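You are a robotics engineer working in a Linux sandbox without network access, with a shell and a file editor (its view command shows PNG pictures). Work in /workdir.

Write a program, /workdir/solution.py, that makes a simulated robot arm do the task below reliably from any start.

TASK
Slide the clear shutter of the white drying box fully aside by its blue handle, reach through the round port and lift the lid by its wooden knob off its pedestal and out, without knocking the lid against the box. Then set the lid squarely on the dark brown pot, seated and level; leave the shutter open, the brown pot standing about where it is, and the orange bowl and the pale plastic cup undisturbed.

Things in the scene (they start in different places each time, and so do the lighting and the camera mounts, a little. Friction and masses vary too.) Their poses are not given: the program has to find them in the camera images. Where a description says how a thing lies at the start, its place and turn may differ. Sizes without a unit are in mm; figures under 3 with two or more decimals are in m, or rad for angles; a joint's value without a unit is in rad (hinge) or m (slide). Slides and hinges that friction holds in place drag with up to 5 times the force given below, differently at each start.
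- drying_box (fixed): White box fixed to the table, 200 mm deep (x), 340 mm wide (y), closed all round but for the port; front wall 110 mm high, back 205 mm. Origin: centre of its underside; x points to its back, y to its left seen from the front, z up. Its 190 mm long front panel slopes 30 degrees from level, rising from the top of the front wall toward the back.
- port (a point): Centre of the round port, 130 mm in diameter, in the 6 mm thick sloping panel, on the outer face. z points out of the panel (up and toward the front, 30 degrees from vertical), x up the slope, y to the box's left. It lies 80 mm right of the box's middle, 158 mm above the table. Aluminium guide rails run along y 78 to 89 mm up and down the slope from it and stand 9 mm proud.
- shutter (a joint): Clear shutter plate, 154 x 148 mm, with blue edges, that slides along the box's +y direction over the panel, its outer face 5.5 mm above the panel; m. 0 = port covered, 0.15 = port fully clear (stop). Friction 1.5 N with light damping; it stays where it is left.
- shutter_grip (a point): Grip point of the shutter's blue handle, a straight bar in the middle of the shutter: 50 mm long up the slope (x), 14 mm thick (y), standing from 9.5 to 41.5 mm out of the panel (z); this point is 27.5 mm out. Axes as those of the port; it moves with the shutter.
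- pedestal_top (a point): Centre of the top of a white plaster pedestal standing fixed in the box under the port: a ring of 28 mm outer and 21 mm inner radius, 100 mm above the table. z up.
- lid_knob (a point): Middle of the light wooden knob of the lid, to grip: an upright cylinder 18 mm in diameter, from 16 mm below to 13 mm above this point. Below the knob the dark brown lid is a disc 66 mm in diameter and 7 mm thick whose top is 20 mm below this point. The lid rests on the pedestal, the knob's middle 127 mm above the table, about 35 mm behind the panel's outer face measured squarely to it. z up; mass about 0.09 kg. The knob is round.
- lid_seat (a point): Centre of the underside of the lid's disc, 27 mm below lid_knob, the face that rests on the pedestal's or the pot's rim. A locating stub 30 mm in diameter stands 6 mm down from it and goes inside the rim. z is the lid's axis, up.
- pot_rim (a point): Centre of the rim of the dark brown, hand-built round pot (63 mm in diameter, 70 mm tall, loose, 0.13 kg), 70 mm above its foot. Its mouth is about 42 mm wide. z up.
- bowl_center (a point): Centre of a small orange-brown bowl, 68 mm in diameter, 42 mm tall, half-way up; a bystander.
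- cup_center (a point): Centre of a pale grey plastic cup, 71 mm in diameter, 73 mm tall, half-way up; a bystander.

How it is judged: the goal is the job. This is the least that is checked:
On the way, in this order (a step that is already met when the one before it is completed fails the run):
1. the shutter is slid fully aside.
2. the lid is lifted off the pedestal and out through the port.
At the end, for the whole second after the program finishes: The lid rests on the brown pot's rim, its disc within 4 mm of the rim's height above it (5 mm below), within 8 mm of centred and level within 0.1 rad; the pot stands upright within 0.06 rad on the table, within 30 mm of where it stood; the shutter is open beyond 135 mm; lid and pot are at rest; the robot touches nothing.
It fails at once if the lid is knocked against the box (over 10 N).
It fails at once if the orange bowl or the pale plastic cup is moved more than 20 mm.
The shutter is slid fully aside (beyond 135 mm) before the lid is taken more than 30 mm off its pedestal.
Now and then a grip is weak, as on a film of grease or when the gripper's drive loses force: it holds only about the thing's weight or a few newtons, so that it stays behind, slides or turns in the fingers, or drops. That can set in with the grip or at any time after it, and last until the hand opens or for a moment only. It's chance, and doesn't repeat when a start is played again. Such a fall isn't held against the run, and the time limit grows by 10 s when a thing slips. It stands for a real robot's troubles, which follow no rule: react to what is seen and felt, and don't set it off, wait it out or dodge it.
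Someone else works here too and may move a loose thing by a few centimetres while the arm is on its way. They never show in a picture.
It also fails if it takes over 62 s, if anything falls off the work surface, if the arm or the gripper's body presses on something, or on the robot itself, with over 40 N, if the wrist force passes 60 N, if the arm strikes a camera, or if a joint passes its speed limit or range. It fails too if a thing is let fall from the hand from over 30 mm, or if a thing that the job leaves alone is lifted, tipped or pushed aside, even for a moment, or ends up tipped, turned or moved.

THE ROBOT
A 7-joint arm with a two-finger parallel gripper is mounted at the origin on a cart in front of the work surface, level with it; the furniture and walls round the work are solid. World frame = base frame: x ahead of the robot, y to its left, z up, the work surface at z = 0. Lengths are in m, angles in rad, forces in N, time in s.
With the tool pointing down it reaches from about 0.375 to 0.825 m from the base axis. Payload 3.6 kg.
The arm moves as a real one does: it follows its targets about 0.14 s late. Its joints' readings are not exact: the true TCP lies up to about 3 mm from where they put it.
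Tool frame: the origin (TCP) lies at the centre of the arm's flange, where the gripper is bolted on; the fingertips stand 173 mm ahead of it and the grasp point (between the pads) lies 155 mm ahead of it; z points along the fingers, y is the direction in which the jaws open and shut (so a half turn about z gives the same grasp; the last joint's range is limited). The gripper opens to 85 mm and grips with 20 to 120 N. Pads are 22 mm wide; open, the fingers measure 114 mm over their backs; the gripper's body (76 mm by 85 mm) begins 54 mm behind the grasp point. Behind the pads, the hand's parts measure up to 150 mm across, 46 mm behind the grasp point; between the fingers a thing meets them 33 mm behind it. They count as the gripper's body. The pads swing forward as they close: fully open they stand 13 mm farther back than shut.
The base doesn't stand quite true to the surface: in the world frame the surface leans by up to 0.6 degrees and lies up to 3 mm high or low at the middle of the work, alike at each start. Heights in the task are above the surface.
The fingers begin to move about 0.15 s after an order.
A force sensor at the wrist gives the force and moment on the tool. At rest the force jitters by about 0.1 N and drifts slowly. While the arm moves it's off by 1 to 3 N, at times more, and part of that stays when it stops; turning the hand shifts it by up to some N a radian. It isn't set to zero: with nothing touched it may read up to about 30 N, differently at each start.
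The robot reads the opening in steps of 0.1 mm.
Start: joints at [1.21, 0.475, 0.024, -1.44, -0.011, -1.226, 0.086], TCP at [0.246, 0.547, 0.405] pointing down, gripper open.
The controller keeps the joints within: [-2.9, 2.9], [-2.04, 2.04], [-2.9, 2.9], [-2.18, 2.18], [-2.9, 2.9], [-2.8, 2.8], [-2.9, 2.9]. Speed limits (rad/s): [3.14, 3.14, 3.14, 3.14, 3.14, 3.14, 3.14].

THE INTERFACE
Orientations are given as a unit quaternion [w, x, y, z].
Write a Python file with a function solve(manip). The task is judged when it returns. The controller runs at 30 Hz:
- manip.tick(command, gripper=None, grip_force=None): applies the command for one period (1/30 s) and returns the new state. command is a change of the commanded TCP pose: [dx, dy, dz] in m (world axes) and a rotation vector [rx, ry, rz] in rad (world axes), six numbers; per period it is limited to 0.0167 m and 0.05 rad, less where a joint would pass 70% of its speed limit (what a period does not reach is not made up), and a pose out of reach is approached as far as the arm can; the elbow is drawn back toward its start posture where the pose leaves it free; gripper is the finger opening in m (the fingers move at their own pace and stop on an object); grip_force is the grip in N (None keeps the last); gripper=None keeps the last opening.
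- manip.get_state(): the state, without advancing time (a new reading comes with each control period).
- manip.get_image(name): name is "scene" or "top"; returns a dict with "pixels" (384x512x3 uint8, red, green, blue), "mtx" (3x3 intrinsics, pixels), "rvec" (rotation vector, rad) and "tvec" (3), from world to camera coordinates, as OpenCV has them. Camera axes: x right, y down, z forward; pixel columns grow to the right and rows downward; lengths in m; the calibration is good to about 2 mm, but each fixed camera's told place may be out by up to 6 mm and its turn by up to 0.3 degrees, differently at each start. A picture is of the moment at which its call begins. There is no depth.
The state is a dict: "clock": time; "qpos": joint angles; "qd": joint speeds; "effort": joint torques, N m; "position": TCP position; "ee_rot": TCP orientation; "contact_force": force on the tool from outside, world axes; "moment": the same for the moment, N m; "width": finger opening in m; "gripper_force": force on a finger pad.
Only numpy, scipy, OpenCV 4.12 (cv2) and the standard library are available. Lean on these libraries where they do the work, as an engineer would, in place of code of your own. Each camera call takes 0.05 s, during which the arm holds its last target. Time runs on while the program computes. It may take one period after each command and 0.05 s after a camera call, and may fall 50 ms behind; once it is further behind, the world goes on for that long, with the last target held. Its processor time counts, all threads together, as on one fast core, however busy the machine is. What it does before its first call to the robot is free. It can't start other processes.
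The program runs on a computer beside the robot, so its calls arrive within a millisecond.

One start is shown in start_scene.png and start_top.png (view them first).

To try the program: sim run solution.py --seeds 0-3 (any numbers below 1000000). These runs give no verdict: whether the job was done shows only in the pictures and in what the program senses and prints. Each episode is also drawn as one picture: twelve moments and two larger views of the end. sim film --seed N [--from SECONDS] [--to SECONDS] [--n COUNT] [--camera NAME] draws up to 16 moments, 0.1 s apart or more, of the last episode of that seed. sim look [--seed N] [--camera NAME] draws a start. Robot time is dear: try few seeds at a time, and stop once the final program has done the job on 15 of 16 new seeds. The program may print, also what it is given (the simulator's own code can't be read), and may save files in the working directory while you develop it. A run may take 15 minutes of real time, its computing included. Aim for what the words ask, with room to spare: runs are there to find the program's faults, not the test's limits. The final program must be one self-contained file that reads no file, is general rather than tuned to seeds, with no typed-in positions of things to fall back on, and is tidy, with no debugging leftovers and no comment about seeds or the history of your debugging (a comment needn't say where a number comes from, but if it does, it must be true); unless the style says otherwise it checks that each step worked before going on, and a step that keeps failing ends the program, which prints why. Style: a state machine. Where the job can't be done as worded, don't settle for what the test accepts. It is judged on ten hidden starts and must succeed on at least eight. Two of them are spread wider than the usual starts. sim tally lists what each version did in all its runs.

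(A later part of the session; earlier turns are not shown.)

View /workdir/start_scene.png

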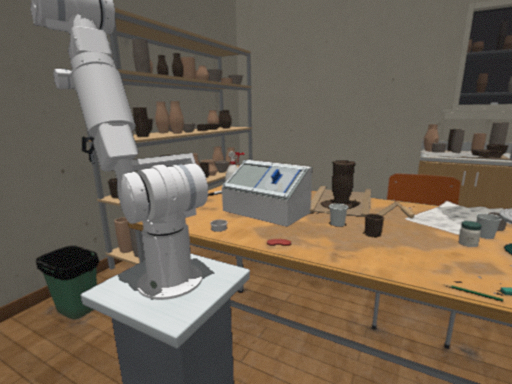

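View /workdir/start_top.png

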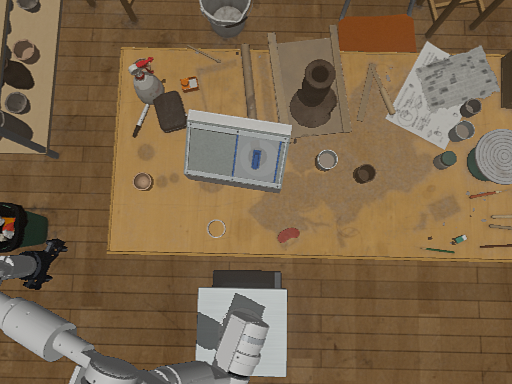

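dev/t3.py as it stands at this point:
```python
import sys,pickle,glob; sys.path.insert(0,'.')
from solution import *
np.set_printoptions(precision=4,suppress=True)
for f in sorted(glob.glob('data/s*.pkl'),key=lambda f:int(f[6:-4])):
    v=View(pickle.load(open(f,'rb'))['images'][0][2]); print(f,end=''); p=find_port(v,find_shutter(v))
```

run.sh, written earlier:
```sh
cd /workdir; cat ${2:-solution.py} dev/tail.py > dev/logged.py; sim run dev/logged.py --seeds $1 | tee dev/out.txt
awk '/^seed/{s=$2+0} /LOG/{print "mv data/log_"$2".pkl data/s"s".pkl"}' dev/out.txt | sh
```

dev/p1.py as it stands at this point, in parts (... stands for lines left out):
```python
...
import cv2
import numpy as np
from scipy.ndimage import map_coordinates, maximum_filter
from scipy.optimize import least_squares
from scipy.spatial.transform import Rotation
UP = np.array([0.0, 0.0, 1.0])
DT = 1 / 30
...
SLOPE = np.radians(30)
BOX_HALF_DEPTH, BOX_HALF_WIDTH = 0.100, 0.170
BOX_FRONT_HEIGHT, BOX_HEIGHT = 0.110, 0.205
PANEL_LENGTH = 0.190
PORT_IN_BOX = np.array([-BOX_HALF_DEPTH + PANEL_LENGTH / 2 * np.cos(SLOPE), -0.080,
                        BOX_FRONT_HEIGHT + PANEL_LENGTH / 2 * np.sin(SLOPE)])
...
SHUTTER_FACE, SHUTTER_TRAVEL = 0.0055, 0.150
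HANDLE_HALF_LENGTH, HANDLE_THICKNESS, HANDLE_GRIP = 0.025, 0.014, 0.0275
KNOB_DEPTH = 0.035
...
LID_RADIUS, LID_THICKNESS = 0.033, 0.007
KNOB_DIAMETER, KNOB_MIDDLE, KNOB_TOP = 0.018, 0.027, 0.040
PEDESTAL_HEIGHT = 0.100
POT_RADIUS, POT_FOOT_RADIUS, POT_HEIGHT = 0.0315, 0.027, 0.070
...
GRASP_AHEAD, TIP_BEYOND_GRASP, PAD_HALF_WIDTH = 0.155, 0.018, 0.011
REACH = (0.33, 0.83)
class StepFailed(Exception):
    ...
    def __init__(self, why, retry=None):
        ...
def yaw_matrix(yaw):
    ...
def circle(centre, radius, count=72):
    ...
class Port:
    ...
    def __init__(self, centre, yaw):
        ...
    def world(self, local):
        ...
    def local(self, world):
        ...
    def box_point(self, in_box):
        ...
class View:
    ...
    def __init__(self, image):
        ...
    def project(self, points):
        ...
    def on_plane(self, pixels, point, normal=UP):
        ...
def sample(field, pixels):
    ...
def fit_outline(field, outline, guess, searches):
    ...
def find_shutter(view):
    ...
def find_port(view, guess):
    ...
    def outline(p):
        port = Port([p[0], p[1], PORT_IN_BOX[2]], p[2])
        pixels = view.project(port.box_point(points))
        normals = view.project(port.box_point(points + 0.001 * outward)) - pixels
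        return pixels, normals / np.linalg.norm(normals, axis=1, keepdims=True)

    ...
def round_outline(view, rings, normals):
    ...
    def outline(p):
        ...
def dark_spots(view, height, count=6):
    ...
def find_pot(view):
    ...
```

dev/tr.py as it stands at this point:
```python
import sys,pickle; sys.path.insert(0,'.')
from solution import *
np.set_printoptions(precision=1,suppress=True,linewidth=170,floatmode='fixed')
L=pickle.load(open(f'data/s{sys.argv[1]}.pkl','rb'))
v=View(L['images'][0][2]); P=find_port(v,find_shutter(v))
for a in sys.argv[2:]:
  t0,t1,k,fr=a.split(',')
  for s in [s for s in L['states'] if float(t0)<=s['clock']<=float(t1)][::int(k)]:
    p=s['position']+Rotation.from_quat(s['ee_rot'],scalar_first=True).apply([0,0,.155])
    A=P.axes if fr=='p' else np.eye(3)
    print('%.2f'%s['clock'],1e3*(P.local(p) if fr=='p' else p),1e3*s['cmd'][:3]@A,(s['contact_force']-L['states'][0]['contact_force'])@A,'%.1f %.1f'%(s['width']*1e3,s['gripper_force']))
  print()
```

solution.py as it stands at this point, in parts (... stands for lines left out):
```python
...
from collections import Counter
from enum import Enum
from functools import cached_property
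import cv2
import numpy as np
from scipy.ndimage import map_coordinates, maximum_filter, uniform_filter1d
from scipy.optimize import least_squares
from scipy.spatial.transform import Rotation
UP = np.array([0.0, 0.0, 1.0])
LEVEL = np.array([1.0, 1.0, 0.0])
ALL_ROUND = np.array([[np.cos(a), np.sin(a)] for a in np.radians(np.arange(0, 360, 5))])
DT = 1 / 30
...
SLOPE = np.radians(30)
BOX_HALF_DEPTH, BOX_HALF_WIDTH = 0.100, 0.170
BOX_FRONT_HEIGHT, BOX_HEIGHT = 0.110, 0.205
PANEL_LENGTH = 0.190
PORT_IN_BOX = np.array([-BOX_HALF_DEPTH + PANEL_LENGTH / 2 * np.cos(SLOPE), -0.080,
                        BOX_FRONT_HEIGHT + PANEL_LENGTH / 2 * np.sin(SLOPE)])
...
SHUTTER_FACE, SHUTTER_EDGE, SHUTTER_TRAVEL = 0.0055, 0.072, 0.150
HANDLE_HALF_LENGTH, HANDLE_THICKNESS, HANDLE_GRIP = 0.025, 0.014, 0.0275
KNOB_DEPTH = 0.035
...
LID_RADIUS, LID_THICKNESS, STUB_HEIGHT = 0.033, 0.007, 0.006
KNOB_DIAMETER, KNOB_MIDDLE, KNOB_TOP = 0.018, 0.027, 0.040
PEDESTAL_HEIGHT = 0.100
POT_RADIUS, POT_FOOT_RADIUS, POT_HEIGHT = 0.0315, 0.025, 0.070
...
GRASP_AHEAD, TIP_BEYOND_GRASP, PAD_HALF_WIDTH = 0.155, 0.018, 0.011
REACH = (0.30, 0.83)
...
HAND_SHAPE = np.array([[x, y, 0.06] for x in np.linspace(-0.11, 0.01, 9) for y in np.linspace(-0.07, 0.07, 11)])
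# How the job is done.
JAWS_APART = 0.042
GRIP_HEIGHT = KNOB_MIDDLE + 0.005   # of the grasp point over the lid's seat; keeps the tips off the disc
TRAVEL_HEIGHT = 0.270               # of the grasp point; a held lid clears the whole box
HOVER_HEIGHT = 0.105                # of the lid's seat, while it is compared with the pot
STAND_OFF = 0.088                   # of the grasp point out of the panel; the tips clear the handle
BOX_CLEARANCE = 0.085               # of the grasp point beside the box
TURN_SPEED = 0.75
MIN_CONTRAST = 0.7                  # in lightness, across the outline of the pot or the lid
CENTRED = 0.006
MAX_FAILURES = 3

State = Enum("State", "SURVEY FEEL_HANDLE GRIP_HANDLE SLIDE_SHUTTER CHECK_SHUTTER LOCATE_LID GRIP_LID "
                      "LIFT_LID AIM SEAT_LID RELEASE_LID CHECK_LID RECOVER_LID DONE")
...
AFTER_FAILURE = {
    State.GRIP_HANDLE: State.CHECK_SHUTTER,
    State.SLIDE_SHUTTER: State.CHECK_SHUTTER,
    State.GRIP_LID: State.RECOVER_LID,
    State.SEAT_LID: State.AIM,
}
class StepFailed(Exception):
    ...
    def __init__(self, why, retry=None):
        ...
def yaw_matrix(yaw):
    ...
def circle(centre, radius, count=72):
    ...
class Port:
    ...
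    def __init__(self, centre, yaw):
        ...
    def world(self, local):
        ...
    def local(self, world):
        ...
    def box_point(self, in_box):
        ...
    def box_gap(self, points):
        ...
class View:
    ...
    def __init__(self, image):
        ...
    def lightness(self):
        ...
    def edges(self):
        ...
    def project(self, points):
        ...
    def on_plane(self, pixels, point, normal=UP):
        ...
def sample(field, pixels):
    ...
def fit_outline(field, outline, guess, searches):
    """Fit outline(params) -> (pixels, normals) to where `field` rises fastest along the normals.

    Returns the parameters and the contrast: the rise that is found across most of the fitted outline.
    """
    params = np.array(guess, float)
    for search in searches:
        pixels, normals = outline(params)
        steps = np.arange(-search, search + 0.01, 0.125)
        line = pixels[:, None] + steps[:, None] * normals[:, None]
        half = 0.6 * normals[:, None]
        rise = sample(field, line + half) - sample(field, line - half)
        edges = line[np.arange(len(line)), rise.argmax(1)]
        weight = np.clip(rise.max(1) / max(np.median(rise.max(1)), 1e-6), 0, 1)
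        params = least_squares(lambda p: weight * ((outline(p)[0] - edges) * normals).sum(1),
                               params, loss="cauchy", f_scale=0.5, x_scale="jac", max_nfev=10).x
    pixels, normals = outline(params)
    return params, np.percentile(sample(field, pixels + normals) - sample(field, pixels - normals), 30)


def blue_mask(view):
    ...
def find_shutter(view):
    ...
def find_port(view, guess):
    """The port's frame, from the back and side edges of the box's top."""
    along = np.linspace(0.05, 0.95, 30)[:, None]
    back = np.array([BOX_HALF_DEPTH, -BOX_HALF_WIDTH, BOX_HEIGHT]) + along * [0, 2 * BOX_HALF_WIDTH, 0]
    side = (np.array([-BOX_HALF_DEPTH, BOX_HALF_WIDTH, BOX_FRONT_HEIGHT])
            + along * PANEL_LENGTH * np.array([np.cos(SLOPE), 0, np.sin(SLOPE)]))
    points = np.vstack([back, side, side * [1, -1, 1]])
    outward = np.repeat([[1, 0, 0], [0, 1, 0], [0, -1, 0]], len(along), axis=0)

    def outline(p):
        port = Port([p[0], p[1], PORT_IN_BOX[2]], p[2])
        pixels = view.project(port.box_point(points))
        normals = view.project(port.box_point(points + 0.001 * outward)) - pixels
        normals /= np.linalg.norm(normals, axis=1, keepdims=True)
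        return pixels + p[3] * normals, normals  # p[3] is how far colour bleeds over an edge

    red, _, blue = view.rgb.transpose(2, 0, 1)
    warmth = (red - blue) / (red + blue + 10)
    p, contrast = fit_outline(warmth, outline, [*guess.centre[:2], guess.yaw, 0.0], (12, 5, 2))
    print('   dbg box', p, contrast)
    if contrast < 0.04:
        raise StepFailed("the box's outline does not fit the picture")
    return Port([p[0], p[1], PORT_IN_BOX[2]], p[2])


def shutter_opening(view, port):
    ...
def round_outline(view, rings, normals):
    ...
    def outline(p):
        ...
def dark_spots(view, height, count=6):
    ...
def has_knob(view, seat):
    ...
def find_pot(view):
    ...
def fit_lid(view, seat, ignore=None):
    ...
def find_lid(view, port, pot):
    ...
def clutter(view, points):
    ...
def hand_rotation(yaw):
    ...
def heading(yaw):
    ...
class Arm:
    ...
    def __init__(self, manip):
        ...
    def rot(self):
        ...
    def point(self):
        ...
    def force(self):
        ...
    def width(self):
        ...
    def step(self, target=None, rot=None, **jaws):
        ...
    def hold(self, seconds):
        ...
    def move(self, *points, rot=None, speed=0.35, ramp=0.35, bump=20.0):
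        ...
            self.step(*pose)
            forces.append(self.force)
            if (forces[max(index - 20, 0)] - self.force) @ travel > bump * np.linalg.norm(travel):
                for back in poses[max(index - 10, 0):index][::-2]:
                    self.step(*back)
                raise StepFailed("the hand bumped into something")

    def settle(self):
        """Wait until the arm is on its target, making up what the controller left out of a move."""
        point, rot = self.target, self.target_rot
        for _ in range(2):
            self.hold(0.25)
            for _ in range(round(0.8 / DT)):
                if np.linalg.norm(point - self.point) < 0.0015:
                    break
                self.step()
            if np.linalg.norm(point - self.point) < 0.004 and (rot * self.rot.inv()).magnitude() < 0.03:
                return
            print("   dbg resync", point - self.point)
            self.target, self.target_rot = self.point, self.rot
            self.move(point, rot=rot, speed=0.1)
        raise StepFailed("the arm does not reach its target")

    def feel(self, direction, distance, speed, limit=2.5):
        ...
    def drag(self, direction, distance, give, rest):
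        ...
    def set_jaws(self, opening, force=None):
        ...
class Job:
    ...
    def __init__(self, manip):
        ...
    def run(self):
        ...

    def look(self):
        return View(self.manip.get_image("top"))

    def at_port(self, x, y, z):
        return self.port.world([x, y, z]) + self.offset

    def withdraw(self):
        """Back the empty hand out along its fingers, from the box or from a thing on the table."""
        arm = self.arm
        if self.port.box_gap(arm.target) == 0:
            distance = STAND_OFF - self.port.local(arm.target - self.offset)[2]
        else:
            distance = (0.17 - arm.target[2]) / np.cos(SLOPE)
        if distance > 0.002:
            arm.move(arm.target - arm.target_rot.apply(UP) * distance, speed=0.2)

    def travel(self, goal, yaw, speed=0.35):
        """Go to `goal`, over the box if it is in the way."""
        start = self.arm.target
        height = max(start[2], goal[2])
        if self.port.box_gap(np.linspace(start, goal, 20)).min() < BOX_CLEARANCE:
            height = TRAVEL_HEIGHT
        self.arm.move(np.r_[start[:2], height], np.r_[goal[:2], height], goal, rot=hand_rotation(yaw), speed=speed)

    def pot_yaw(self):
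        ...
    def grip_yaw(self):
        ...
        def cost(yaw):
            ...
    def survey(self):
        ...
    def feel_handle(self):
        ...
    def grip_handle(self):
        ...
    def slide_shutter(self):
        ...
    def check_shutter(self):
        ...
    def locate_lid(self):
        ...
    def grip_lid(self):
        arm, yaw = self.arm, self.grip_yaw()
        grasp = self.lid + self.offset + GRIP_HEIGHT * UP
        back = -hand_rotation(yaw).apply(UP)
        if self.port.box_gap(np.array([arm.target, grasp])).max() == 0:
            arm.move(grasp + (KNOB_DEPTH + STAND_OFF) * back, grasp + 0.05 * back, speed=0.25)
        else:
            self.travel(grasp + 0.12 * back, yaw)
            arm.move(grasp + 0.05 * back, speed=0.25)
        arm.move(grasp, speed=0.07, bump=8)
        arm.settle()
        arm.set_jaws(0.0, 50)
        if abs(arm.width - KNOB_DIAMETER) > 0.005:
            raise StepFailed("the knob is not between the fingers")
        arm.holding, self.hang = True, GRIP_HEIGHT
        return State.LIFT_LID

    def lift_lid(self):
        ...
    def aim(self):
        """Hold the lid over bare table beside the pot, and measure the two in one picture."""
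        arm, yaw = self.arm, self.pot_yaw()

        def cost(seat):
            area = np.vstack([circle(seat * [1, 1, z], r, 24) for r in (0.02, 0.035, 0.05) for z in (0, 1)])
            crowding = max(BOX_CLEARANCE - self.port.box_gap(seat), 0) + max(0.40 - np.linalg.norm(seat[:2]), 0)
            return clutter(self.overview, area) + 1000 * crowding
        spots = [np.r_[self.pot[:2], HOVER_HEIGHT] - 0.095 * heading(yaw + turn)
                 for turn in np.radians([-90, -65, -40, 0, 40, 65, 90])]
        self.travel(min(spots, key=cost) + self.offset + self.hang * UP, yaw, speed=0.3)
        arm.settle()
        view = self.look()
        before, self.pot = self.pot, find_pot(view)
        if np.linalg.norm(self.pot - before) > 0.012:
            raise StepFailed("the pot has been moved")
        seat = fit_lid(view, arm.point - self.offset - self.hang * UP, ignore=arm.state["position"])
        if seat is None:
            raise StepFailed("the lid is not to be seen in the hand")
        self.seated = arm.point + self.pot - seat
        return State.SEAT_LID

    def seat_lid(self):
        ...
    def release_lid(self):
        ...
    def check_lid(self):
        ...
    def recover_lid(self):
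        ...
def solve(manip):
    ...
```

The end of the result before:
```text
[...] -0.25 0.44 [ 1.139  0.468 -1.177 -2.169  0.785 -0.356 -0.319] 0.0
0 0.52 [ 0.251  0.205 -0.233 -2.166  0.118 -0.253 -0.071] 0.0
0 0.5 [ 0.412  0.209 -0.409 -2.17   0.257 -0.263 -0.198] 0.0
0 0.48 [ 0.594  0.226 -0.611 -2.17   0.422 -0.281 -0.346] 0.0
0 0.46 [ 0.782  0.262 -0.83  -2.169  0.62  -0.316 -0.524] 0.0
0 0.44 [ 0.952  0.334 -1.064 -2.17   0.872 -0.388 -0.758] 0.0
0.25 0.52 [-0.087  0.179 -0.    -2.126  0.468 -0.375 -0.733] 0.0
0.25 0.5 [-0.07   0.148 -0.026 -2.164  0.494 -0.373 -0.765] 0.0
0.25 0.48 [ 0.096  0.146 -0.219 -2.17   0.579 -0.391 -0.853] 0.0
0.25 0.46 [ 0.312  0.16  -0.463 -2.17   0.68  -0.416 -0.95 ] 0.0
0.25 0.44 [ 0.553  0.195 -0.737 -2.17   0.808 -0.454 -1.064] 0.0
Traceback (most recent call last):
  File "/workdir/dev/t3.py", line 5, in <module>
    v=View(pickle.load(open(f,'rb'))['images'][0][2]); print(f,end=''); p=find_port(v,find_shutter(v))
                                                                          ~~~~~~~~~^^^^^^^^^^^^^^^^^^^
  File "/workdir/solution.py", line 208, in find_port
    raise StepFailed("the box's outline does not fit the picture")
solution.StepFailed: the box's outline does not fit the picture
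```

```bash
cd /workdir; python3 - <<'E'
s=open('solution.py').read()
s=s.replace('''        normals /= np.linalg.norm(normals, axis=1, keepdims=True)
        return pixels + p[3] * normals, normals  # p[3] is how far colour bleeds over an edge
''','''        return pixels, normals / np.linalg.norm(normals, axis=1, keepdims=True)
''').replace("guess.yaw, 0.0], (12, 5, 2))","guess.yaw], (14, 7, 4))").replace('f_scale=0.5, x_scale="jac", max_nfev=10','f_scale=search / 3, x_scale=0.003, max_nfev=8')
a=s.index('    def withdraw');b=s.index('    def travel')
s=s[:a]+'''    def withdraw(self):
        """Raise the empty hand clear of the box, or of the things on the table."""
        arm, port = self.arm, self.port
        if port.box_gap(arm.target) == 0:
            out = port.local(arm.target - self.offset)[2]
            backed = max(out, HANDLE_GRIP)
            corner = arm.target + (backed - out) * port.out
            rise = (STAND_OFF - backed) / np.cos(SLOPE)
        else:
            corner, rise = arm.target, 0.17 - arm.target[2]
        if rise > 0.002:
            arm.move(corner, corner + rise * UP, speed=0.2)

'''+s[b:]
s=s.replace('''        back = -hand_rotation(yaw).apply(UP)
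        if self.port.box_gap(np.array([arm.target, grasp])).max() == 0:
            arm.move(grasp + (KNOB_DEPTH + STAND_OFF) * back, grasp + 0.05 * back, speed=0.25)
        else:
            self.travel(grasp + 0.12 * back, yaw)
            arm.move(grasp + 0.05 * back, speed=0.25)
''','''        ready = grasp - 0.06 * hand_rotation(yaw).apply(UP)
        self.travel(ready + 0.04 * UP, yaw, speed=0.28)
        arm.settle(0.004)
        arm.move(ready, speed=0.2, ramp=0.2, bump=8)
''')
s=s.replace("def settle(self):","def settle(self, tolerance=0.0015):").replace("self.point) < 0.0015:","self.point) < tolerance:").replace("self.point) < 0.004 and","self.point) < tolerance + 0.0025 and")
s=s.replace("self.hang * UP, yaw, speed=0.3)","self.hang * UP, yaw, speed=0.27)").replace("TURN_SPEED = 0.75","TURN_SPEED = 0.7")
open('solution.py','w').write(s)
E
python3 dev/t3.py;  sh dev/run.sh 12-19 | grep -v -E "dbg (box|knob)|dbg [0-9.]+ (SURVEY|FEEL|GRIP_H|SLIDE|CHECK_S|LOCATE|RELEASE|CHECK_L)|LOG|drawn"
```

```text
data/s0.pkl   dbg box [ 0.5844 -0.0848 -0.2   ] 0.3158316
data/s1.pkl   dbg box [ 0.5815 -0.0122  0.1768] 0.309029
data/s2.pkl   dbg box [ 0.5659 -0.082  -0.1657] 0.30435088
data/s3.pkl   dbg box [ 0.5661 -0.0975  0.0349] 0.30597594
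data/s4.pkl   dbg box [ 0.5933 -0.0649 -0.1749] 0.31765145
data/s5.pkl   dbg box [ 0.5968 -0.0446 -0.0906] 0.31136012
data/s6.pkl   dbg box [ 0.5868 -0.0828 -0.0488] 0.24810676
data/s7.pkl   dbg box [ 0.5883 -0.0362 -0.1072] 0.35173374
data/s8.pkl   dbg box [ 0.5862 -0.0355  0.1131] 0.3613571
data/s9.pkl   dbg box [ 0.6254 -0.0857  0.1056] 0.23456548
data/s10.pkl   dbg box [ 0.4956 -0.0158 -0.1442] 0.29292548
data/s11.pkl   dbg box [ 0.5427 -0.0673 -0.1875] 0.31240034
seed 12: ran (31.07 s, 0.06 s of it while the program computed)
  peaks (forces smoothed over 0.04 s; joint_speed as a share of its limit): {'wrist_N': 21.64, 'joint_speed': 0.45}
  printed:
       dbg pot [0.5719 0.3716] 5.4947166
       dbg port [ 0.5621 -0.0286  0.1575] -0.13508207544071651 0.003101677239890299
       dbg offset [-0.0001 -0.0047  0.001 ]
       dbg opening 0.15089956143170455
       dbg lid [ 0.5794 -0.0309  0.1002] [-0.0044 -0.0043] 3.155137
       dbg 14.6 GRIP_LID 0.041985 0
       dbg 19.4 LIFT_LID 0.0162 49
       dbg 20.9 AIM 0.0162 49
       dbg pot [0.5721 0.3716] 5.4338512
       dbg lid [0.4789 0.3825 0.1047] [ 0.0002 -0.0002] 3.414815
       dbg 24.0 SEAT_LID 0.0162 49
       dbg touch [ 0.0008 -0.      0.0033]
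       dbg lid [0.5721 0.3716 0.07  ] [ 0.0015 -0.0015] 5.1108284
    29.7 s: the shutter is open and the lid is on the pot.
seed 13: ran (31.12 s, 0.07 s of it while the program computed)
  peaks (forces smoothed over 0.04 s; joint_speed as a share of its limit): {'wrist_N': 24.25, 'joint_speed': 0.45}
  printed:
       dbg pot [0.5318 0.4058] 3.8931522
       dbg port [ 0.6064 -0.0377  0.1575] -0.0992668342778737 0.0017521387064735883
       dbg offset [-0.0051 -0.0038  0.0009]
       dbg opening 0.15059639513188416
       dbg lid [ 0.6238 -0.0394  0.1002] [-0.0097  0.0102] 2.354793
       dbg 14.8 GRIP_LID 0.041985 0
       dbg 19.5 LIFT_LID 0.0162 49
       dbg 21.1 AIM 0.0162 49
       dbg pot [0.5318 0.4057] 4.099011
       dbg lid [0.4452 0.3691 0.1049] [-0.0004 -0.0018] 2.2450516
       dbg 24.2 SEAT_LID 0.0162 49
       dbg touch [0.0009 0.     0.0034]
       dbg lid [0.5318 0.4057 0.07  ] [ 0.0013 -0.0003] 4.57882
    29.8 s: the shutter is open and the lid is on the pot.
seed 14: stopped at 72.00 s: out of time (72.0 s)
  peaks (forces smoothed over 0.04 s; joint_speed as a share of its limit): {'wrist_N': 16.87, 'joint_speed': 0.6}
  printed:
       dbg pot [0.5965 0.2546] 5.2056084
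       dbg port [ 0.6177 -0.0763  0.1575] 0.14659501721336268 0.016325379717327157
       dbg offset [ 0.0006 -0.0086  0.0007]
       dbg opening 0.1505721165685524
       dbg lid [ 0.6351 -0.0738  0.1002] [0.0008 0.0029] 2.3118975
       dbg 14.2 GRIP_LID 0.041985 0
       dbg 18.9 LIFT_LID 0.0162 49
       dbg 20.5 AIM 0.0162 49
       dbg pot [0.5965 0.2546] 5.1370487
       dbg lid [0.546  0.3346 0.105 ] [ 0.0043 -0.0081] 2.6727319
       dbg 23.5 SEAT_LID 0.0162 49
       dbg touch [ 0.0009 -0.      0.0022]
       dbg lid [0.5965 0.2546 0.07  ] [-0.0044  0.0044] 5.151465
    29.0 s, CHECK_LID: the lid does not sit squarely on the pot
       dbg lid [ 0.6351 -0.0738  0.1002] [-0.0061  0.0118] 0.59047616
       dbg lid [0.5965 0.2546 0.07  ] [-0.0044  0.0043] 5.09402
       dbg 29.0 GRIP_LID 0.041985 0
       dbg 33.1 LIFT_LID 0.016335 49
       dbg 33.8 AIM 0.016335 49
       dbg pot [0.5966 0.2545] 5.1342
       dbg lid [0.5452 0.3342 0.1067] [ 0.0035 -0.0074] 2.6172395
       dbg 36.6 SEAT_LID 0.016335 49
       dbg touch [ 0.0007 -0.      0.0017]
       dbg lid [0.5966 0.2545 0.07  ] [-0.0049  0.0052] 5.322248
    42.4 s, CHECK_LID: the lid does not sit squarely on the pot
       dbg lid [ 0.6351 -0.0738  0.1002] [-0.006   0.0118] 0.59981894
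       dbg lid [0.5966 0.2545 0.07  ] [-0.0051  0.0053] 5.3241367
       dbg 42.4 GRIP_LID 0.041985 0
       dbg resync [ 0.001  -0.0035 -0.0016]
       dbg resync [-0.0016  0.0039  0.    ]
    48.0 s, GRIP_LID: the arm does not reach its target
       dbg 48.0 RECOVER_LID 0.041985 0
       dbg lid [ 0.6351 -0.0738  0.1002] [-0.006   0.0119] 0.60042024
       dbg lid [0.5966 0.2545 0.07  ] [-0.0023  0.0011] 1.3832977
       dbg 49.4 GRIP_LID 0.041985 0
       dbg 53.5 LIFT_LID 0.016335 49
       dbg 54.1 AIM 0.017415 7
    54.2 s, AIM: the lid slipped out of the fingers
       dbg 54.2 RECOVER_LID 0.008235 0
       dbg lid [ 0.6351 -0.0738  0.1002] [-0.006   0.0118] 0.5762898
       dbg lid [0.5966 0.2545 0.07  ] [-0.0027 -0.0017] 0.4111848
       dbg lid [0.66  0.374 0.006] [-0.0015 -0.0008] -0.045379583
       dbg lid [0.756 0.262 0.006] [0.0024 0.0034] -0.06676167
       dbg lid [0.6   0.358 0.006] [ 0.0065 -0.0076] -0.03815232
       dbg lid [0.744 0.298 0.006] [0.002  0.0031] -0.11015854
       dbg lid [ 0.6351 -0.0738  0.1002] [-0.0061  0.0118] 0.58815557
       dbg lid [0.5966 0.2545 0.07  ] [-0.0046  0.0012] 4.8621693
       dbg 59.3 GRIP_LID 0.041985 0
       dbg 66.2 LIFT_LID 0.016335 49
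       dbg 66.9 AIM 0.016335 49
       dbg pot [0.5966 0.2546] 5.151177
       dbg lid [0.5443 0.3354 0.1056] [ 0.0028 -0.006 ] 2.2842093
       dbg 69.0 SEAT_LID 0.016335 49
seed 15: ran (30.92 s)
  peaks (forces smoothed over 0.04 s; joint_speed as a share of its limit): {'wrist_N': 16.15, 'joint_speed': 0.63}
  printed:
       dbg pot [ 0.4249 -0.2809] 2.8493202
       dbg port [ 0.584  -0.0372  0.1575] -0.18261865840769453 0.014427552874807736
       dbg offset [ 0.0004 -0.0047  0.001 ]
       dbg opening 0.15097508480246313
       dbg lid [ 0.6012 -0.0404  0.1002] [-0.0012 -0.0073] 2.2794044
       dbg 14.7 GRIP_LID 0.041985 0
       dbg 19.5 LIFT_LID 0.0162 49
       dbg 21.1 AIM 0.0162 49
       dbg pot [ 0.4248 -0.2808] 3.0279775
       dbg lid [ 0.3359 -0.2498  0.1059] [ 0.0006 -0.0001] 2.5610344
       dbg 24.2 SEAT_LID 0.0162 49
       dbg touch [0.001  0.0005 0.0003]
       dbg lid [ 0.4248 -0.2808  0.07  ] [0.0005 0.0007] 2.7052078
    29.6 s: the shutter is open and the lid is on the pot.
seed 16: ran (40.17 s)
  peaks (forces smoothed over 0.04 s; joint_speed as a share of its limit): {'wrist_N': 25.52, 'joint_speed': 0.47}
  printed:
       dbg pot [ 0.4994 -0.4418] 4.3588977
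       dbg port [ 0.5836 -0.0797  0.1575] -0.0626960624379774 0.004368333025331433
       dbg offset [0.0024 0.0034 0.0007]
       dbg opening 0.15097545917927357
       dbg lid [ 0.601  -0.0808  0.1002] [ 0.0002 -0.0092] 2.5276835
       dbg 14.4 GRIP_LID 0.041985 0
       dbg 19.2 LIFT_LID 0.0162 49
    20.2 s, LIFT_LID: the hand bumped into something
       dbg 20.2 LIFT_LID 0.0162 49
       dbg 21.6 AIM 0.01593 49
       dbg pot [ 0.4994 -0.4418] 4.306672
       dbg lid [ 0.426  -0.5002  0.1058] [-0.0007  0.0002] 3.3048854
       dbg 24.9 SEAT_LID 0.01593 49
       dbg touch [0.001  0.0004 0.0052]
    29.7 s, SEAT_LID: the lid touched too early: it hangs lower, or its stub met the rim
       dbg 29.7 AIM 0.01593 49
       dbg resync [-0.003  -0.0019 -0.0019]
       dbg pot [ 0.4994 -0.4419] 4.3309994
       dbg lid [ 0.423  -0.5024  0.1046] [-0.0005 -0.0014] 3.1153967
       dbg 33.0 SEAT_LID 0.01593 49
       dbg touch [-0.0019 -0.0015 -0.    ]
       dbg lid [ 0.4994 -0.4419  0.07  ] [-0.0011  0.001 ] 3.9011047
    38.8 s: the shutter is open and the lid is on the pot.
seed 17: ran (30.75 s)
  peaks (forces smoothed over 0.04 s; joint_speed as a share of its limit): {'wrist_N': 18.26, 'joint_speed': 0.52}
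  printed:
       dbg pot [0.5406 0.2984] 2.1856751
       dbg port [ 0.4967 -0.0888  0.1575] -0.055556071686719395 0.0023700554392408757
       dbg offset [ 0.0053 -0.0045  0.0007]
       dbg opening 0.15054149710456505
       dbg lid [ 0.5142 -0.0898  0.1002] [-0.0061 -0.0018] 2.212673
       dbg 14.2 GRIP_LID 0.041985 0
       dbg 19.1 LIFT_LID 0.0162 49
       dbg 20.6 AIM 0.0162 49
       dbg pot [0.5406 0.2983] 2.2808812
       dbg lid [0.4815 0.3726 0.1066] [-0.0017 -0.0006] 2.502129
       dbg 24.2 SEAT_LID 0.0162 49
       dbg touch [0.0011 0.0002 0.0034]
       dbg lid [0.5406 0.2983 0.07  ] [ 0.0013 -0.0005] 4.286869
    29.4 s: the shutter is open and the lid is on the pot.
seed 18: ran (30.28 s)
  peaks (forces smoothed over 0.04 s; joint_speed as a share of its limit): {'wrist_N': 14.76, 'joint_speed': 0.65}
  printed:
       dbg pot [ 0.5484 -0.3797] 3.8295631
       dbg port [ 0.4951 -0.0696  0.1575] -0.16747629447577164 0.0244402099347302
       dbg offset [-0.0014 -0.0061  0.001 ]
       dbg opening 0.15094659778278366
       dbg lid [ 0.5123 -0.0725  0.1002] [0.0089 0.0004] 4.4953556
       dbg 14.1 GRIP_LID 0.041985 0
       dbg 18.1 LIFT_LID 0.0162 49
       dbg 19.6 AIM 0.0162 49
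       dbg pot [ 0.5483 -0.3798] 3.8148997
       dbg lid [ 0.4825 -0.4462  0.1063] [0.001  0.0028] 1.4820383
       dbg 23.0 SEAT_LID 0.0162 49
       dbg touch [ 0.0011  0.0011 -0.0001]
       dbg lid [ 0.5483 -0.3798  0.07  ] [-0.0008  0.0019] 3.91528
    28.9 s: the shutter is open and the lid is on the pot.
seed 19: ran (30.72 s)
  peaks (forces smoothed over 0.04 s; joint_speed as a share of its limit): {'wrist_N': 17.29, 'joint_speed': 0.68}
  printed:
       dbg pot [ 0.6207 -0.311 ] 3.7089627
       dbg port [ 0.5017 -0.0525  0.1575] -0.17333540303200626 0.01132800383711087
       dbg offset [-0.0032 -0.0078  0.001 ]
       dbg opening 0.15114479743483517
       dbg lid [ 0.5189 -0.0555  0.1002] [-0.004   0.0074] 3.3095415
       dbg 14.2 GRIP_LID 0.041985 0
       dbg 18.6 LIFT_LID 0.0162 49
       dbg 20.2 AIM 0.0162 49
       dbg pot [ 0.6208 -0.311 ] 3.7445033
       dbg lid [ 0.5648 -0.3837  0.1055] [0.0023 0.0034] 2.114917
       dbg 23.4 SEAT_LID 0.0162 49
       dbg touch [ 0.0009  0.0036 -0.0002]
       dbg lid [ 0.6208 -0.311   0.07  ] [-0.0007  0.0027] 3.3452337
    29.4 s: the shutter is open and the lid is on the pot.
8 run
```

```bash
cd /workdir; ls data; python3 dev/tr.py 16 19.3,20.6,1,w;  python3 dev/tr.py 14 53.5,54.4,1,w 45,48,4,w; python3 dev/tr.py 19 23.4,27.8,4,w; cat > dev/all.py <<'E'
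import sys,pickle; sys.path.insert(0,'.')
from solution import *
L=pickle.load(open(f'data/s{sys.argv[1]}.pkl','rb')); p=np.array(eval(sys.argv[2])); r=[]
for n,s,im in L['images'][3:]:
    v=View(im);c=cv2.getRectSubPix(np.ascontiguousarray(im['pixels'][...,::-1]),(75,75),tuple(np.round(v.project(p))))
    r.append(cv2.putText(cv2.resize(c,None,fx=6,fy=6,interpolation=cv2.INTER_CUBIC),'%.1f'%s['clock'],(5,20),0,.7,(0,255,0),2))
while len(r)%4:r.append(r[0]*0)
cv2.imwrite('dev/m.png',np.vstack([np.hstack(r[i:i+4]) for i in range(0,len(r),4)]))
E
python3 dev/all.py 14 .58,.3,.08
```

View /workdir/dev/m.png

```text
grab_1799188523334.pkl
grab_1799188523392.pkl
s0.pkl
s1.pkl
s10.pkl
s11.pkl
s12.pkl
s13.pkl
s14.pkl
s15.pkl
s16.pkl
s17.pkl
s18.pkl
s19.pkl
s2.pkl
s3.pkl
s4.pkl
s5.pkl
s6.pkl
s7.pkl
s8.pkl
s9.pkl
   dbg box [ 0.6 -0.1 -0.1] 0.30079296
19.32 [605.5 -86.7 134.9] [0.0 0.0 0.4] [-2.1  1.9  4.7] 16.2 49.0
19.35 [605.5 -86.7 134.9] [0.0 0.0 0.7] [-1.9  1.8  4.8] 16.2 49.0
19.38 [605.5 -86.7 134.9] [0.0 0.0 1.1] [-2.1  2.0  4.8] 16.2 49.0
19.42 [605.5 -86.7 134.9] [0.0 0.0 1.4] [-2.3  2.3  4.7] 16.2 49.0
19.45 [605.5 -86.7 134.9] [0.0 0.0 1.8] [-0.3  2.1  2.5] 16.2 48.8
19.48 [605.1 -86.7 135.0] [-0.1  0.1  2.1] [-0.2  1.6  1.3] 16.2 48.7
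19.52 [604.0 -86.6 135.0] [-0.3  0.2  2.4] [-1.3  1.5 -1.8] 16.2 48.7
19.55 [602.9 -86.6 135.6] [-0.5  0.3  2.7] [-1.3  1.4 -2.8] 16.2 48.7
19.58 [602.0 -86.7 136.8] [-0.6  0.4  3.0] [-0.8  1.4 -2.6] 16.2 48.7
19.62 [601.2 -87.0 138.7] [-0.8  0.5  3.3] [-2.2  1.7 -2.7] 16.2 48.7
19.65 [600.8 -87.3 141.3] [-0.9  0.6  3.6] [-2.3  1.5 -2.7] 16.2 48.7
19.68 [600.6 -87.6 144.6] [-1.1  0.7  3.6] [-1.7  1.3 -2.3] 16.2 48.7
19.72 [600.3 -87.9 148.1] [-1.2  0.8  3.5] [-1.4  0.5 -2.1] 16.2 48.7
19.75 [599.7 -88.2 151.9] [-1.3  0.9  3.5] [-1.6  1.4 -2.1] 16.2 48.7
19.78 [599.0 -88.4 155.7] [-1.3  0.9  3.5] [-0.8  1.5 -2.6] 16.2 48.7
19.82 [598.1 -87.8 159.5] [-1.3  0.9  3.5] [-1.3  1.1 -2.8] 16.2 48.8
19.85 [597.3 -86.2 163.3] [-1.2  0.8  3.5] [-1.4  1.4 -2.8] 16.2 48.7
19.88 [596.4 -84.6 167.0] [-1.0  0.7  3.6] [-1.7  1.1 -1.6] 16.2 48.7
19.92 [595.4 -83.0 170.7] [-0.9  0.6  3.6] [-1.3  1.3 -2.0] 16.2 48.7
19.95 [594.4 -81.3 174.4] [-0.7  0.5  3.7] [-1.8  0.9 -2.1] 16.2 48.7
19.98 [593.6 -79.6 178.1] [-0.6  0.4  3.8] [-1.4  1.4 -2.3] 16.2 48.7
20.02 [592.8 -77.9 181.9] [-0.4  0.3  3.8] [-1.3  1.9 -2.3] 16.2 48.7
20.05 [592.2 -76.0 185.6] [-0.3  0.2  3.9] [-1.5  1.1 -2.7] 16.2 48.7
20.08 [591.7 -74.1 189.4] [ 0.3 -0.2 -3.9] [-1.9  1.4 -2.5] 16.2 48.7
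20.12 [591.7 -73.0 193.0] [ 1.0 -0.7 -7.6] [-2.1  2.7 -0.7] 16.2 48.8
20.15 [592.0 -73.3 195.1] [ 1.6 -1.1 -7.3] [-1.2  1.4  0.8] 16.2 48.8
20.18 [592.0 -73.8 194.5] [ 2.2 -1.5 -7.1] [-3.0  2.6 -2.4] 16.2 48.8
20.22 [593.6 -74.9 193.4] [ 2.7 -1.8 -7.0] [-1.3  1.5 -0.3] 16.2 48.8
20.25 [595.8 -76.1 190.2] [ 0.0 -0.0  0.0] [-0.7  1.6 -0.4] 16.2 48.8
20.28 [597.0 -77.2 184.9] [0.0 0.0 0.4] [-0.7  1.6 -2.4] 16.2 48.8
20.32 [597.4 -78.4 179.8] [0.0 0.0 0.7] [-0.6  1.4 -2.8] 16.2 48.8
20.35 [597.5 -80.0 176.2] [0.0 0.0 1.1] [-1.4  1.6 -2.4] 16.2 48.8
20.38 [597.6 -81.8 174.0] [0.0 0.0 1.4] [-1.7  1.8 -3.0] 16.2 48.8
20.42 [597.6 -83.8 173.0] [0.0 0.0 1.8] [-1.4  1.8 -2.7] 16.2 48.8
20.45 [597.3 -85.8 172.7] [-0.3  0.2  1.7] [-1.5 -0.3 -2.6] 16.2 48.8
20.48 [597.4 -85.7 172.9] [-0.5  0.4  1.5] [-2.3 -0.2 -1.7] 16.2 48.8
20.52 [597.4 -84.6 172.6] [-0.7  0.5  1.6] [ 0.1  0.6 -1.3] 16.2 48.8
20.55 [596.6 -83.3 172.2] [-0.7  0.5  1.9] [-1.7  1.6 -2.7] 16.2 48.8
20.58 [596.1 -82.4 172.7] [-0.7  0.5  2.3] [-0.9  1.2 -2.2] 16.2 48.8

   dbg box [ 0.6 -0.1  0.1] 0.258575
53.50 [593.6 250.2 102.9] [0.0 0.0 0.0] [0.5 0.4 1.5] 16.3 48.7
53.53 [593.7 250.1 102.9] [0.0 0.0 0.3] [0.3 0.7 2.0] 16.3 48.8
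53.57 [593.7 250.1 102.8] [0.0 0.0 0.7] [0.4 0.8 2.0] 16.3 48.8
53.60 [593.7 250.0 102.8] [0.0 0.0 1.0] [-0.0  1.2  2.1] 16.3 48.8
53.63 [593.7 249.8 102.8] [0.0 0.0 1.4] [-0.2  1.1  2.7] 16.3 48.9
53.67 [593.8 249.4 102.8] [0.0 0.0 1.7] [-0.0  1.0  2.4] 16.3 48.9
53.70 [593.7 248.8 102.8] [0.0 0.0 2.1] [0.6 0.9 2.0] 16.3 48.8
53.73 [593.3 248.0 102.9] [0.0 0.0 2.4] [0.2 0.7 1.1] 16.3 48.7
53.77 [592.8 247.0 103.1] [0.0 0.0 2.8] [-0.1  0.7 -1.9] 16.3 48.7
53.80 [592.4 246.2 104.3] [0.0 0.0 3.1] [-0.1  0.4 -2.1] 16.3 48.7
53.83 [592.7 245.7 106.4] [0.0 0.0 3.1] [ 0.0 -0.0 -2.3] 16.3 48.7
53.87 [593.2 245.5 109.4] [0.0 0.0 3.1] [ 0.9  0.2 -1.6] 16.3 48.7
53.90 [593.7 245.3 112.7] [0.0 0.0 2.8] [ 0.8  0.5 -1.0] 16.3 48.7
53.93 [594.1 245.2 116.1] [0.0 0.0 2.4] [ 0.4  1.1 -0.7] 16.3 48.7
53.97 [594.5 245.1 119.6] [0.0 0.0 2.1] [ 0.1  0.9 -0.4] 16.3 48.7
54.00 [594.8 245.2 122.8] [0.0 0.0 1.7] [ 0.8  0.3 -0.5] 16.3 48.7
54.03 [595.0 245.3 125.7] [0.0 0.0 1.4] [ 0.5  0.2 -0.1] 17.0 25.6
54.07 [595.1 245.4 128.3] [0.0 0.0 1.0] [ 0.7  0.0 -0.3] 17.4 11.7
54.10 [595.2 245.6 130.6] [0.0 0.0 0.7] [-0.1  0.2 -0.2] 17.4 9.0
54.13 [595.2 245.8 132.5] [0.0 0.0 0.3] [-0.3  0.1 -0.2] 17.4 7.1
54.17 [595.2 246.0 134.0] [0.0 0.0 0.0] [0.3 0.7 0.0] 17.4 2.5
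54.20 [595.2 246.2 135.1] [0.0 0.0 0.8] [0.1 0.6 0.6] 13.6 0.0
54.23 [595.2 246.4 136.0] [0.0 0.0 1.6] [0.4 0.3 0.4] 8.2 0.0
54.27 [595.0 246.6 136.6] [0.0 0.0 0.0] [ 0.3  0.3 -0.3] 2.8 0.0
54.30 [594.9 246.7 137.4] [0.0 0.0 0.0] [ 0.2  0.7 -0.0] 0.3 0.0
54.33 [594.9 246.9 138.1] [0.0 0.0 0.0] [0.3 0.5 0.0] 0.0 0.0
54.37 [594.9 247.0 138.6] [0.0 0.0 0.0] [0.3 0.4 0.3] 0.0 0.0
54.40 [594.9 247.1 139.0] [0.0 0.0 0.0] [0.5 0.5 0.3] 1.4 0.0

45.02 [592.9 250.3 105.2] [0.0 0.0 0.0] [0.1 0.6 0.4] 42.0 0.0
45.15 [593.9 248.5 104.5] [0.0 0.0 0.0] [0.7 0.3 0.0] 42.0 0.0
45.28 [594.4 247.5 104.5] [0.0 0.0 0.0] [0.3 0.5 0.2] 42.0 0.0
45.42 [593.8 248.7 104.5] [0.0 0.0 0.0] [0.4 0.2 0.6] 42.0 0.0
45.55 [593.0 250.5 104.4] [0.0 0.0 0.0] [0.3 0.3 0.5] 42.0 0.0
45.68 [592.5 252.0 104.4] [0.0 0.0 0.0] [ 0.6  0.0 -0.4] 42.0 0.0
45.82 [591.9 253.3 104.4] [0.0 0.0 0.0] [0.5 0.2 0.3] 42.0 0.0
45.95 [591.3 254.4 104.3] [0.0 0.0 0.0] [0.4 0.6 0.3] 42.0 0.0
46.08 [591.4 253.8 104.3] [ 0.1 -0.2 -0.1] [0.7 0.4 0.2] 42.0 0.0
46.22 [592.3 252.2 104.1] [ 0.1 -0.3 -0.1] [0.5 0.3 0.4] 42.0 0.0
46.35 [593.3 250.4 103.9] [ 0.1 -0.3 -0.1] [ 0.6  0.2 -0.1] 42.0 0.0
46.48 [593.6 248.5 103.2] [0.0 0.0 0.0] [ 0.0 -0.0 -0.2] 42.0 0.0
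46.62 [593.9 247.4 102.8] [0.0 0.0 0.0] [0.7 0.3 0.1] 42.0 0.0
46.75 [594.0 247.1 102.7] [0.0 0.0 0.0] [ 0.3  0.1 -0.3] 42.0 0.0
46.88 [594.0 247.1 102.7] [0.0 0.0 0.0] [ 0.5  0.5 -0.1] 42.0 0.0
47.02 [594.0 247.0 102.7] [0.0 0.0 0.0] [ 0.4  0.4 -0.0] 42.0 0.0
47.15 [594.0 246.9 102.7] [0.0 0.0 0.0] [0.3 0.2 0.0] 42.0 0.0
47.28 [594.0 246.8 102.7] [0.0 0.0 0.0] [ 0.5  0.3 -0.2] 42.0 0.0
47.42 [593.9 247.0 102.7] [0.0 0.0 0.0] [0.2 0.1 0.1] 42.0 0.0
47.55 [593.8 247.3 102.6] [-0.0  0.0 -0.0] [0.4 0.2 0.0] 42.0 0.0
47.68 [593.6 247.6 102.7] [-0.2  0.3 -0.0] [0.6 0.2 0.1] 42.0 0.0
47.82 [593.2 248.6 102.6] [-0.2  0.3 -0.0] [ 0.6 -0.0  0.0] 42.0 0.0
47.95 [592.6 250.0 102.7] [-0.1  0.2 -0.0] [ 0.6 -0.1  0.3] 42.0 0.0

   dbg box [ 0.5 -0.1 -0.2] 0.30867177
23.47 [ 561.6 -391.7  139.0] [0.0 0.0 0.0] [ 0.4 -0.0 -0.6] 16.2 48.8
23.60 [ 561.8 -391.5  139.4] [0.9 1.1 0.0] [-0.2 -0.2 -1.1] 16.2 48.8
23.73 [ 562.8 -390.3  139.5] [1.7 2.3 0.0] [-0.1 -0.2 -0.6] 16.2 48.8
23.87 [ 564.5 -388.2  139.2] [2.4 3.1 0.0] [-2.0 -2.1 -1.4] 16.2 48.8
24.00 [ 576.1 -372.7  139.6] [2.4 3.1 0.0] [ 0.0  0.7 -0.6] 16.2 48.8
24.13 [ 588.1 -356.1  139.7] [2.4 3.1 0.0] [ 0.8 -0.1 -1.0] 16.2 48.8
24.27 [ 600.3 -339.2  140.0] [ 2.2  2.9 -0.3] [ 0.1  0.6 -0.8] 16.2 48.8
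24.40 [ 608.1 -329.0  139.1] [ 1.3  1.8 -1.4] [ 0.3 -0.4 -0.9] 16.2 48.8
24.53 [ 612.7 -323.5  136.3] [ 0.5  0.6 -1.4] [ 0.2  0.6 -1.4] 16.2 48.8
24.67 [ 615.4 -320.8  132.7] [ 0.0  0.0 -0.7] [ 0.5  0.4 -1.0] 16.2 48.8
24.80 [ 616.3 -318.8  127.5] [0.0 0.0 0.0] [ 0.3  0.2 -0.9] 16.2 48.8
24.93 [ 616.6 -318.1  125.7] [0.0 0.0 0.0] [-0.1  0.2 -0.5] 16.2 48.8
25.07 [ 616.4 -318.4  125.1] [0.0 0.0 0.0] [-0.3  0.3 -0.6] 16.2 48.8
25.20 [ 616.3 -318.6  124.8] [0.0 0.0 0.0] [ 0.2  0.2 -0.9] 16.2 48.8
25.33 [ 616.2 -318.7  124.6] [0.0 0.0 0.0] [ 0.1  0.5 -0.8] 16.2 48.8
25.47 [ 616.1 -318.7  124.4] [0.0 0.0 0.0] [-0.1  0.5 -0.6] 16.2 48.8
25.60 [ 616.1 -318.7  124.2] [0.0 0.0 0.0] [-0.3  0.2 -0.5] 16.2 48.8
25.73 [ 616.1 -318.6  124.1] [0.0 0.0 0.0] [-0.1  0.3 -0.7] 16.2 48.8
25.87 [ 616.1 -318.6  123.9] [0.0 0.0 0.0] [-0.1 -0.0 -0.7] 16.2 48.8
26.00 [ 616.1 -318.6  123.8] [ 0.0  0.0 -0.5] [-0.2  0.1 -0.7] 16.2 48.8
26.13 [ 616.1 -318.6  123.4] [ 0.0  0.0 -0.5] [-0.3  0.2 -0.8] 16.2 48.8
26.27 [ 616.3 -318.8  122.9] [ 0.0  0.0 -0.5] [-0.1  0.2 -0.6] 16.2 48.8
26.40 [ 616.4 -318.9  121.8] [ 0.0  0.0 -0.5] [-0.4  0.0 -1.0] 16.2 48.8
26.53 [ 616.3 -318.8  119.4] [ 0.0  0.0 -0.5] [ 0.1 -0.1 -0.5] 16.2 48.8
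26.67 [ 616.2 -318.7  117.1] [ 0.0  0.0 -0.5] [ 0.0  0.2 -0.8] 16.2 48.8
26.80 [ 616.2 -318.7  115.0] [ 0.0  0.0 -0.5] [ 0.2  0.5 -0.8] 16.2 48.8
26.93 [ 616.2 -318.7  113.0] [ 0.0  0.0 -0.5] [-0.1  0.0 -0.7] 16.2 48.8
27.07 [ 616.2 -318.7  111.1] [ 0.0  0.0 -0.5] [ 0.3 -0.0 -0.6] 16.2 48.8
27.20 [ 616.2 -318.7  109.2] [ 0.0  0.0 -0.5] [-0.0 -0.3 -0.6] 16.2 48.8
27.33 [ 616.2 -318.7  107.4] [ 0.0  0.0 -0.5] [-0.5  0.3 -0.8] 16.2 48.8
27.47 [ 616.2 -318.7  105.5] [ 0.0  0.0 -0.5] [ 0.1 -0.1 -0.8] 16.2 48.8
27.60 [ 616.2 -318.7  103.6] [ 0.0  0.0 -0.5] [ 0.1 -0.1 -1.0] 16.2 48.8
27.73 [ 616.2 -318.5  102.8] [0.0 0.0 4.0] [-0.8 -0.4  6.7] 16.2 49.5
```

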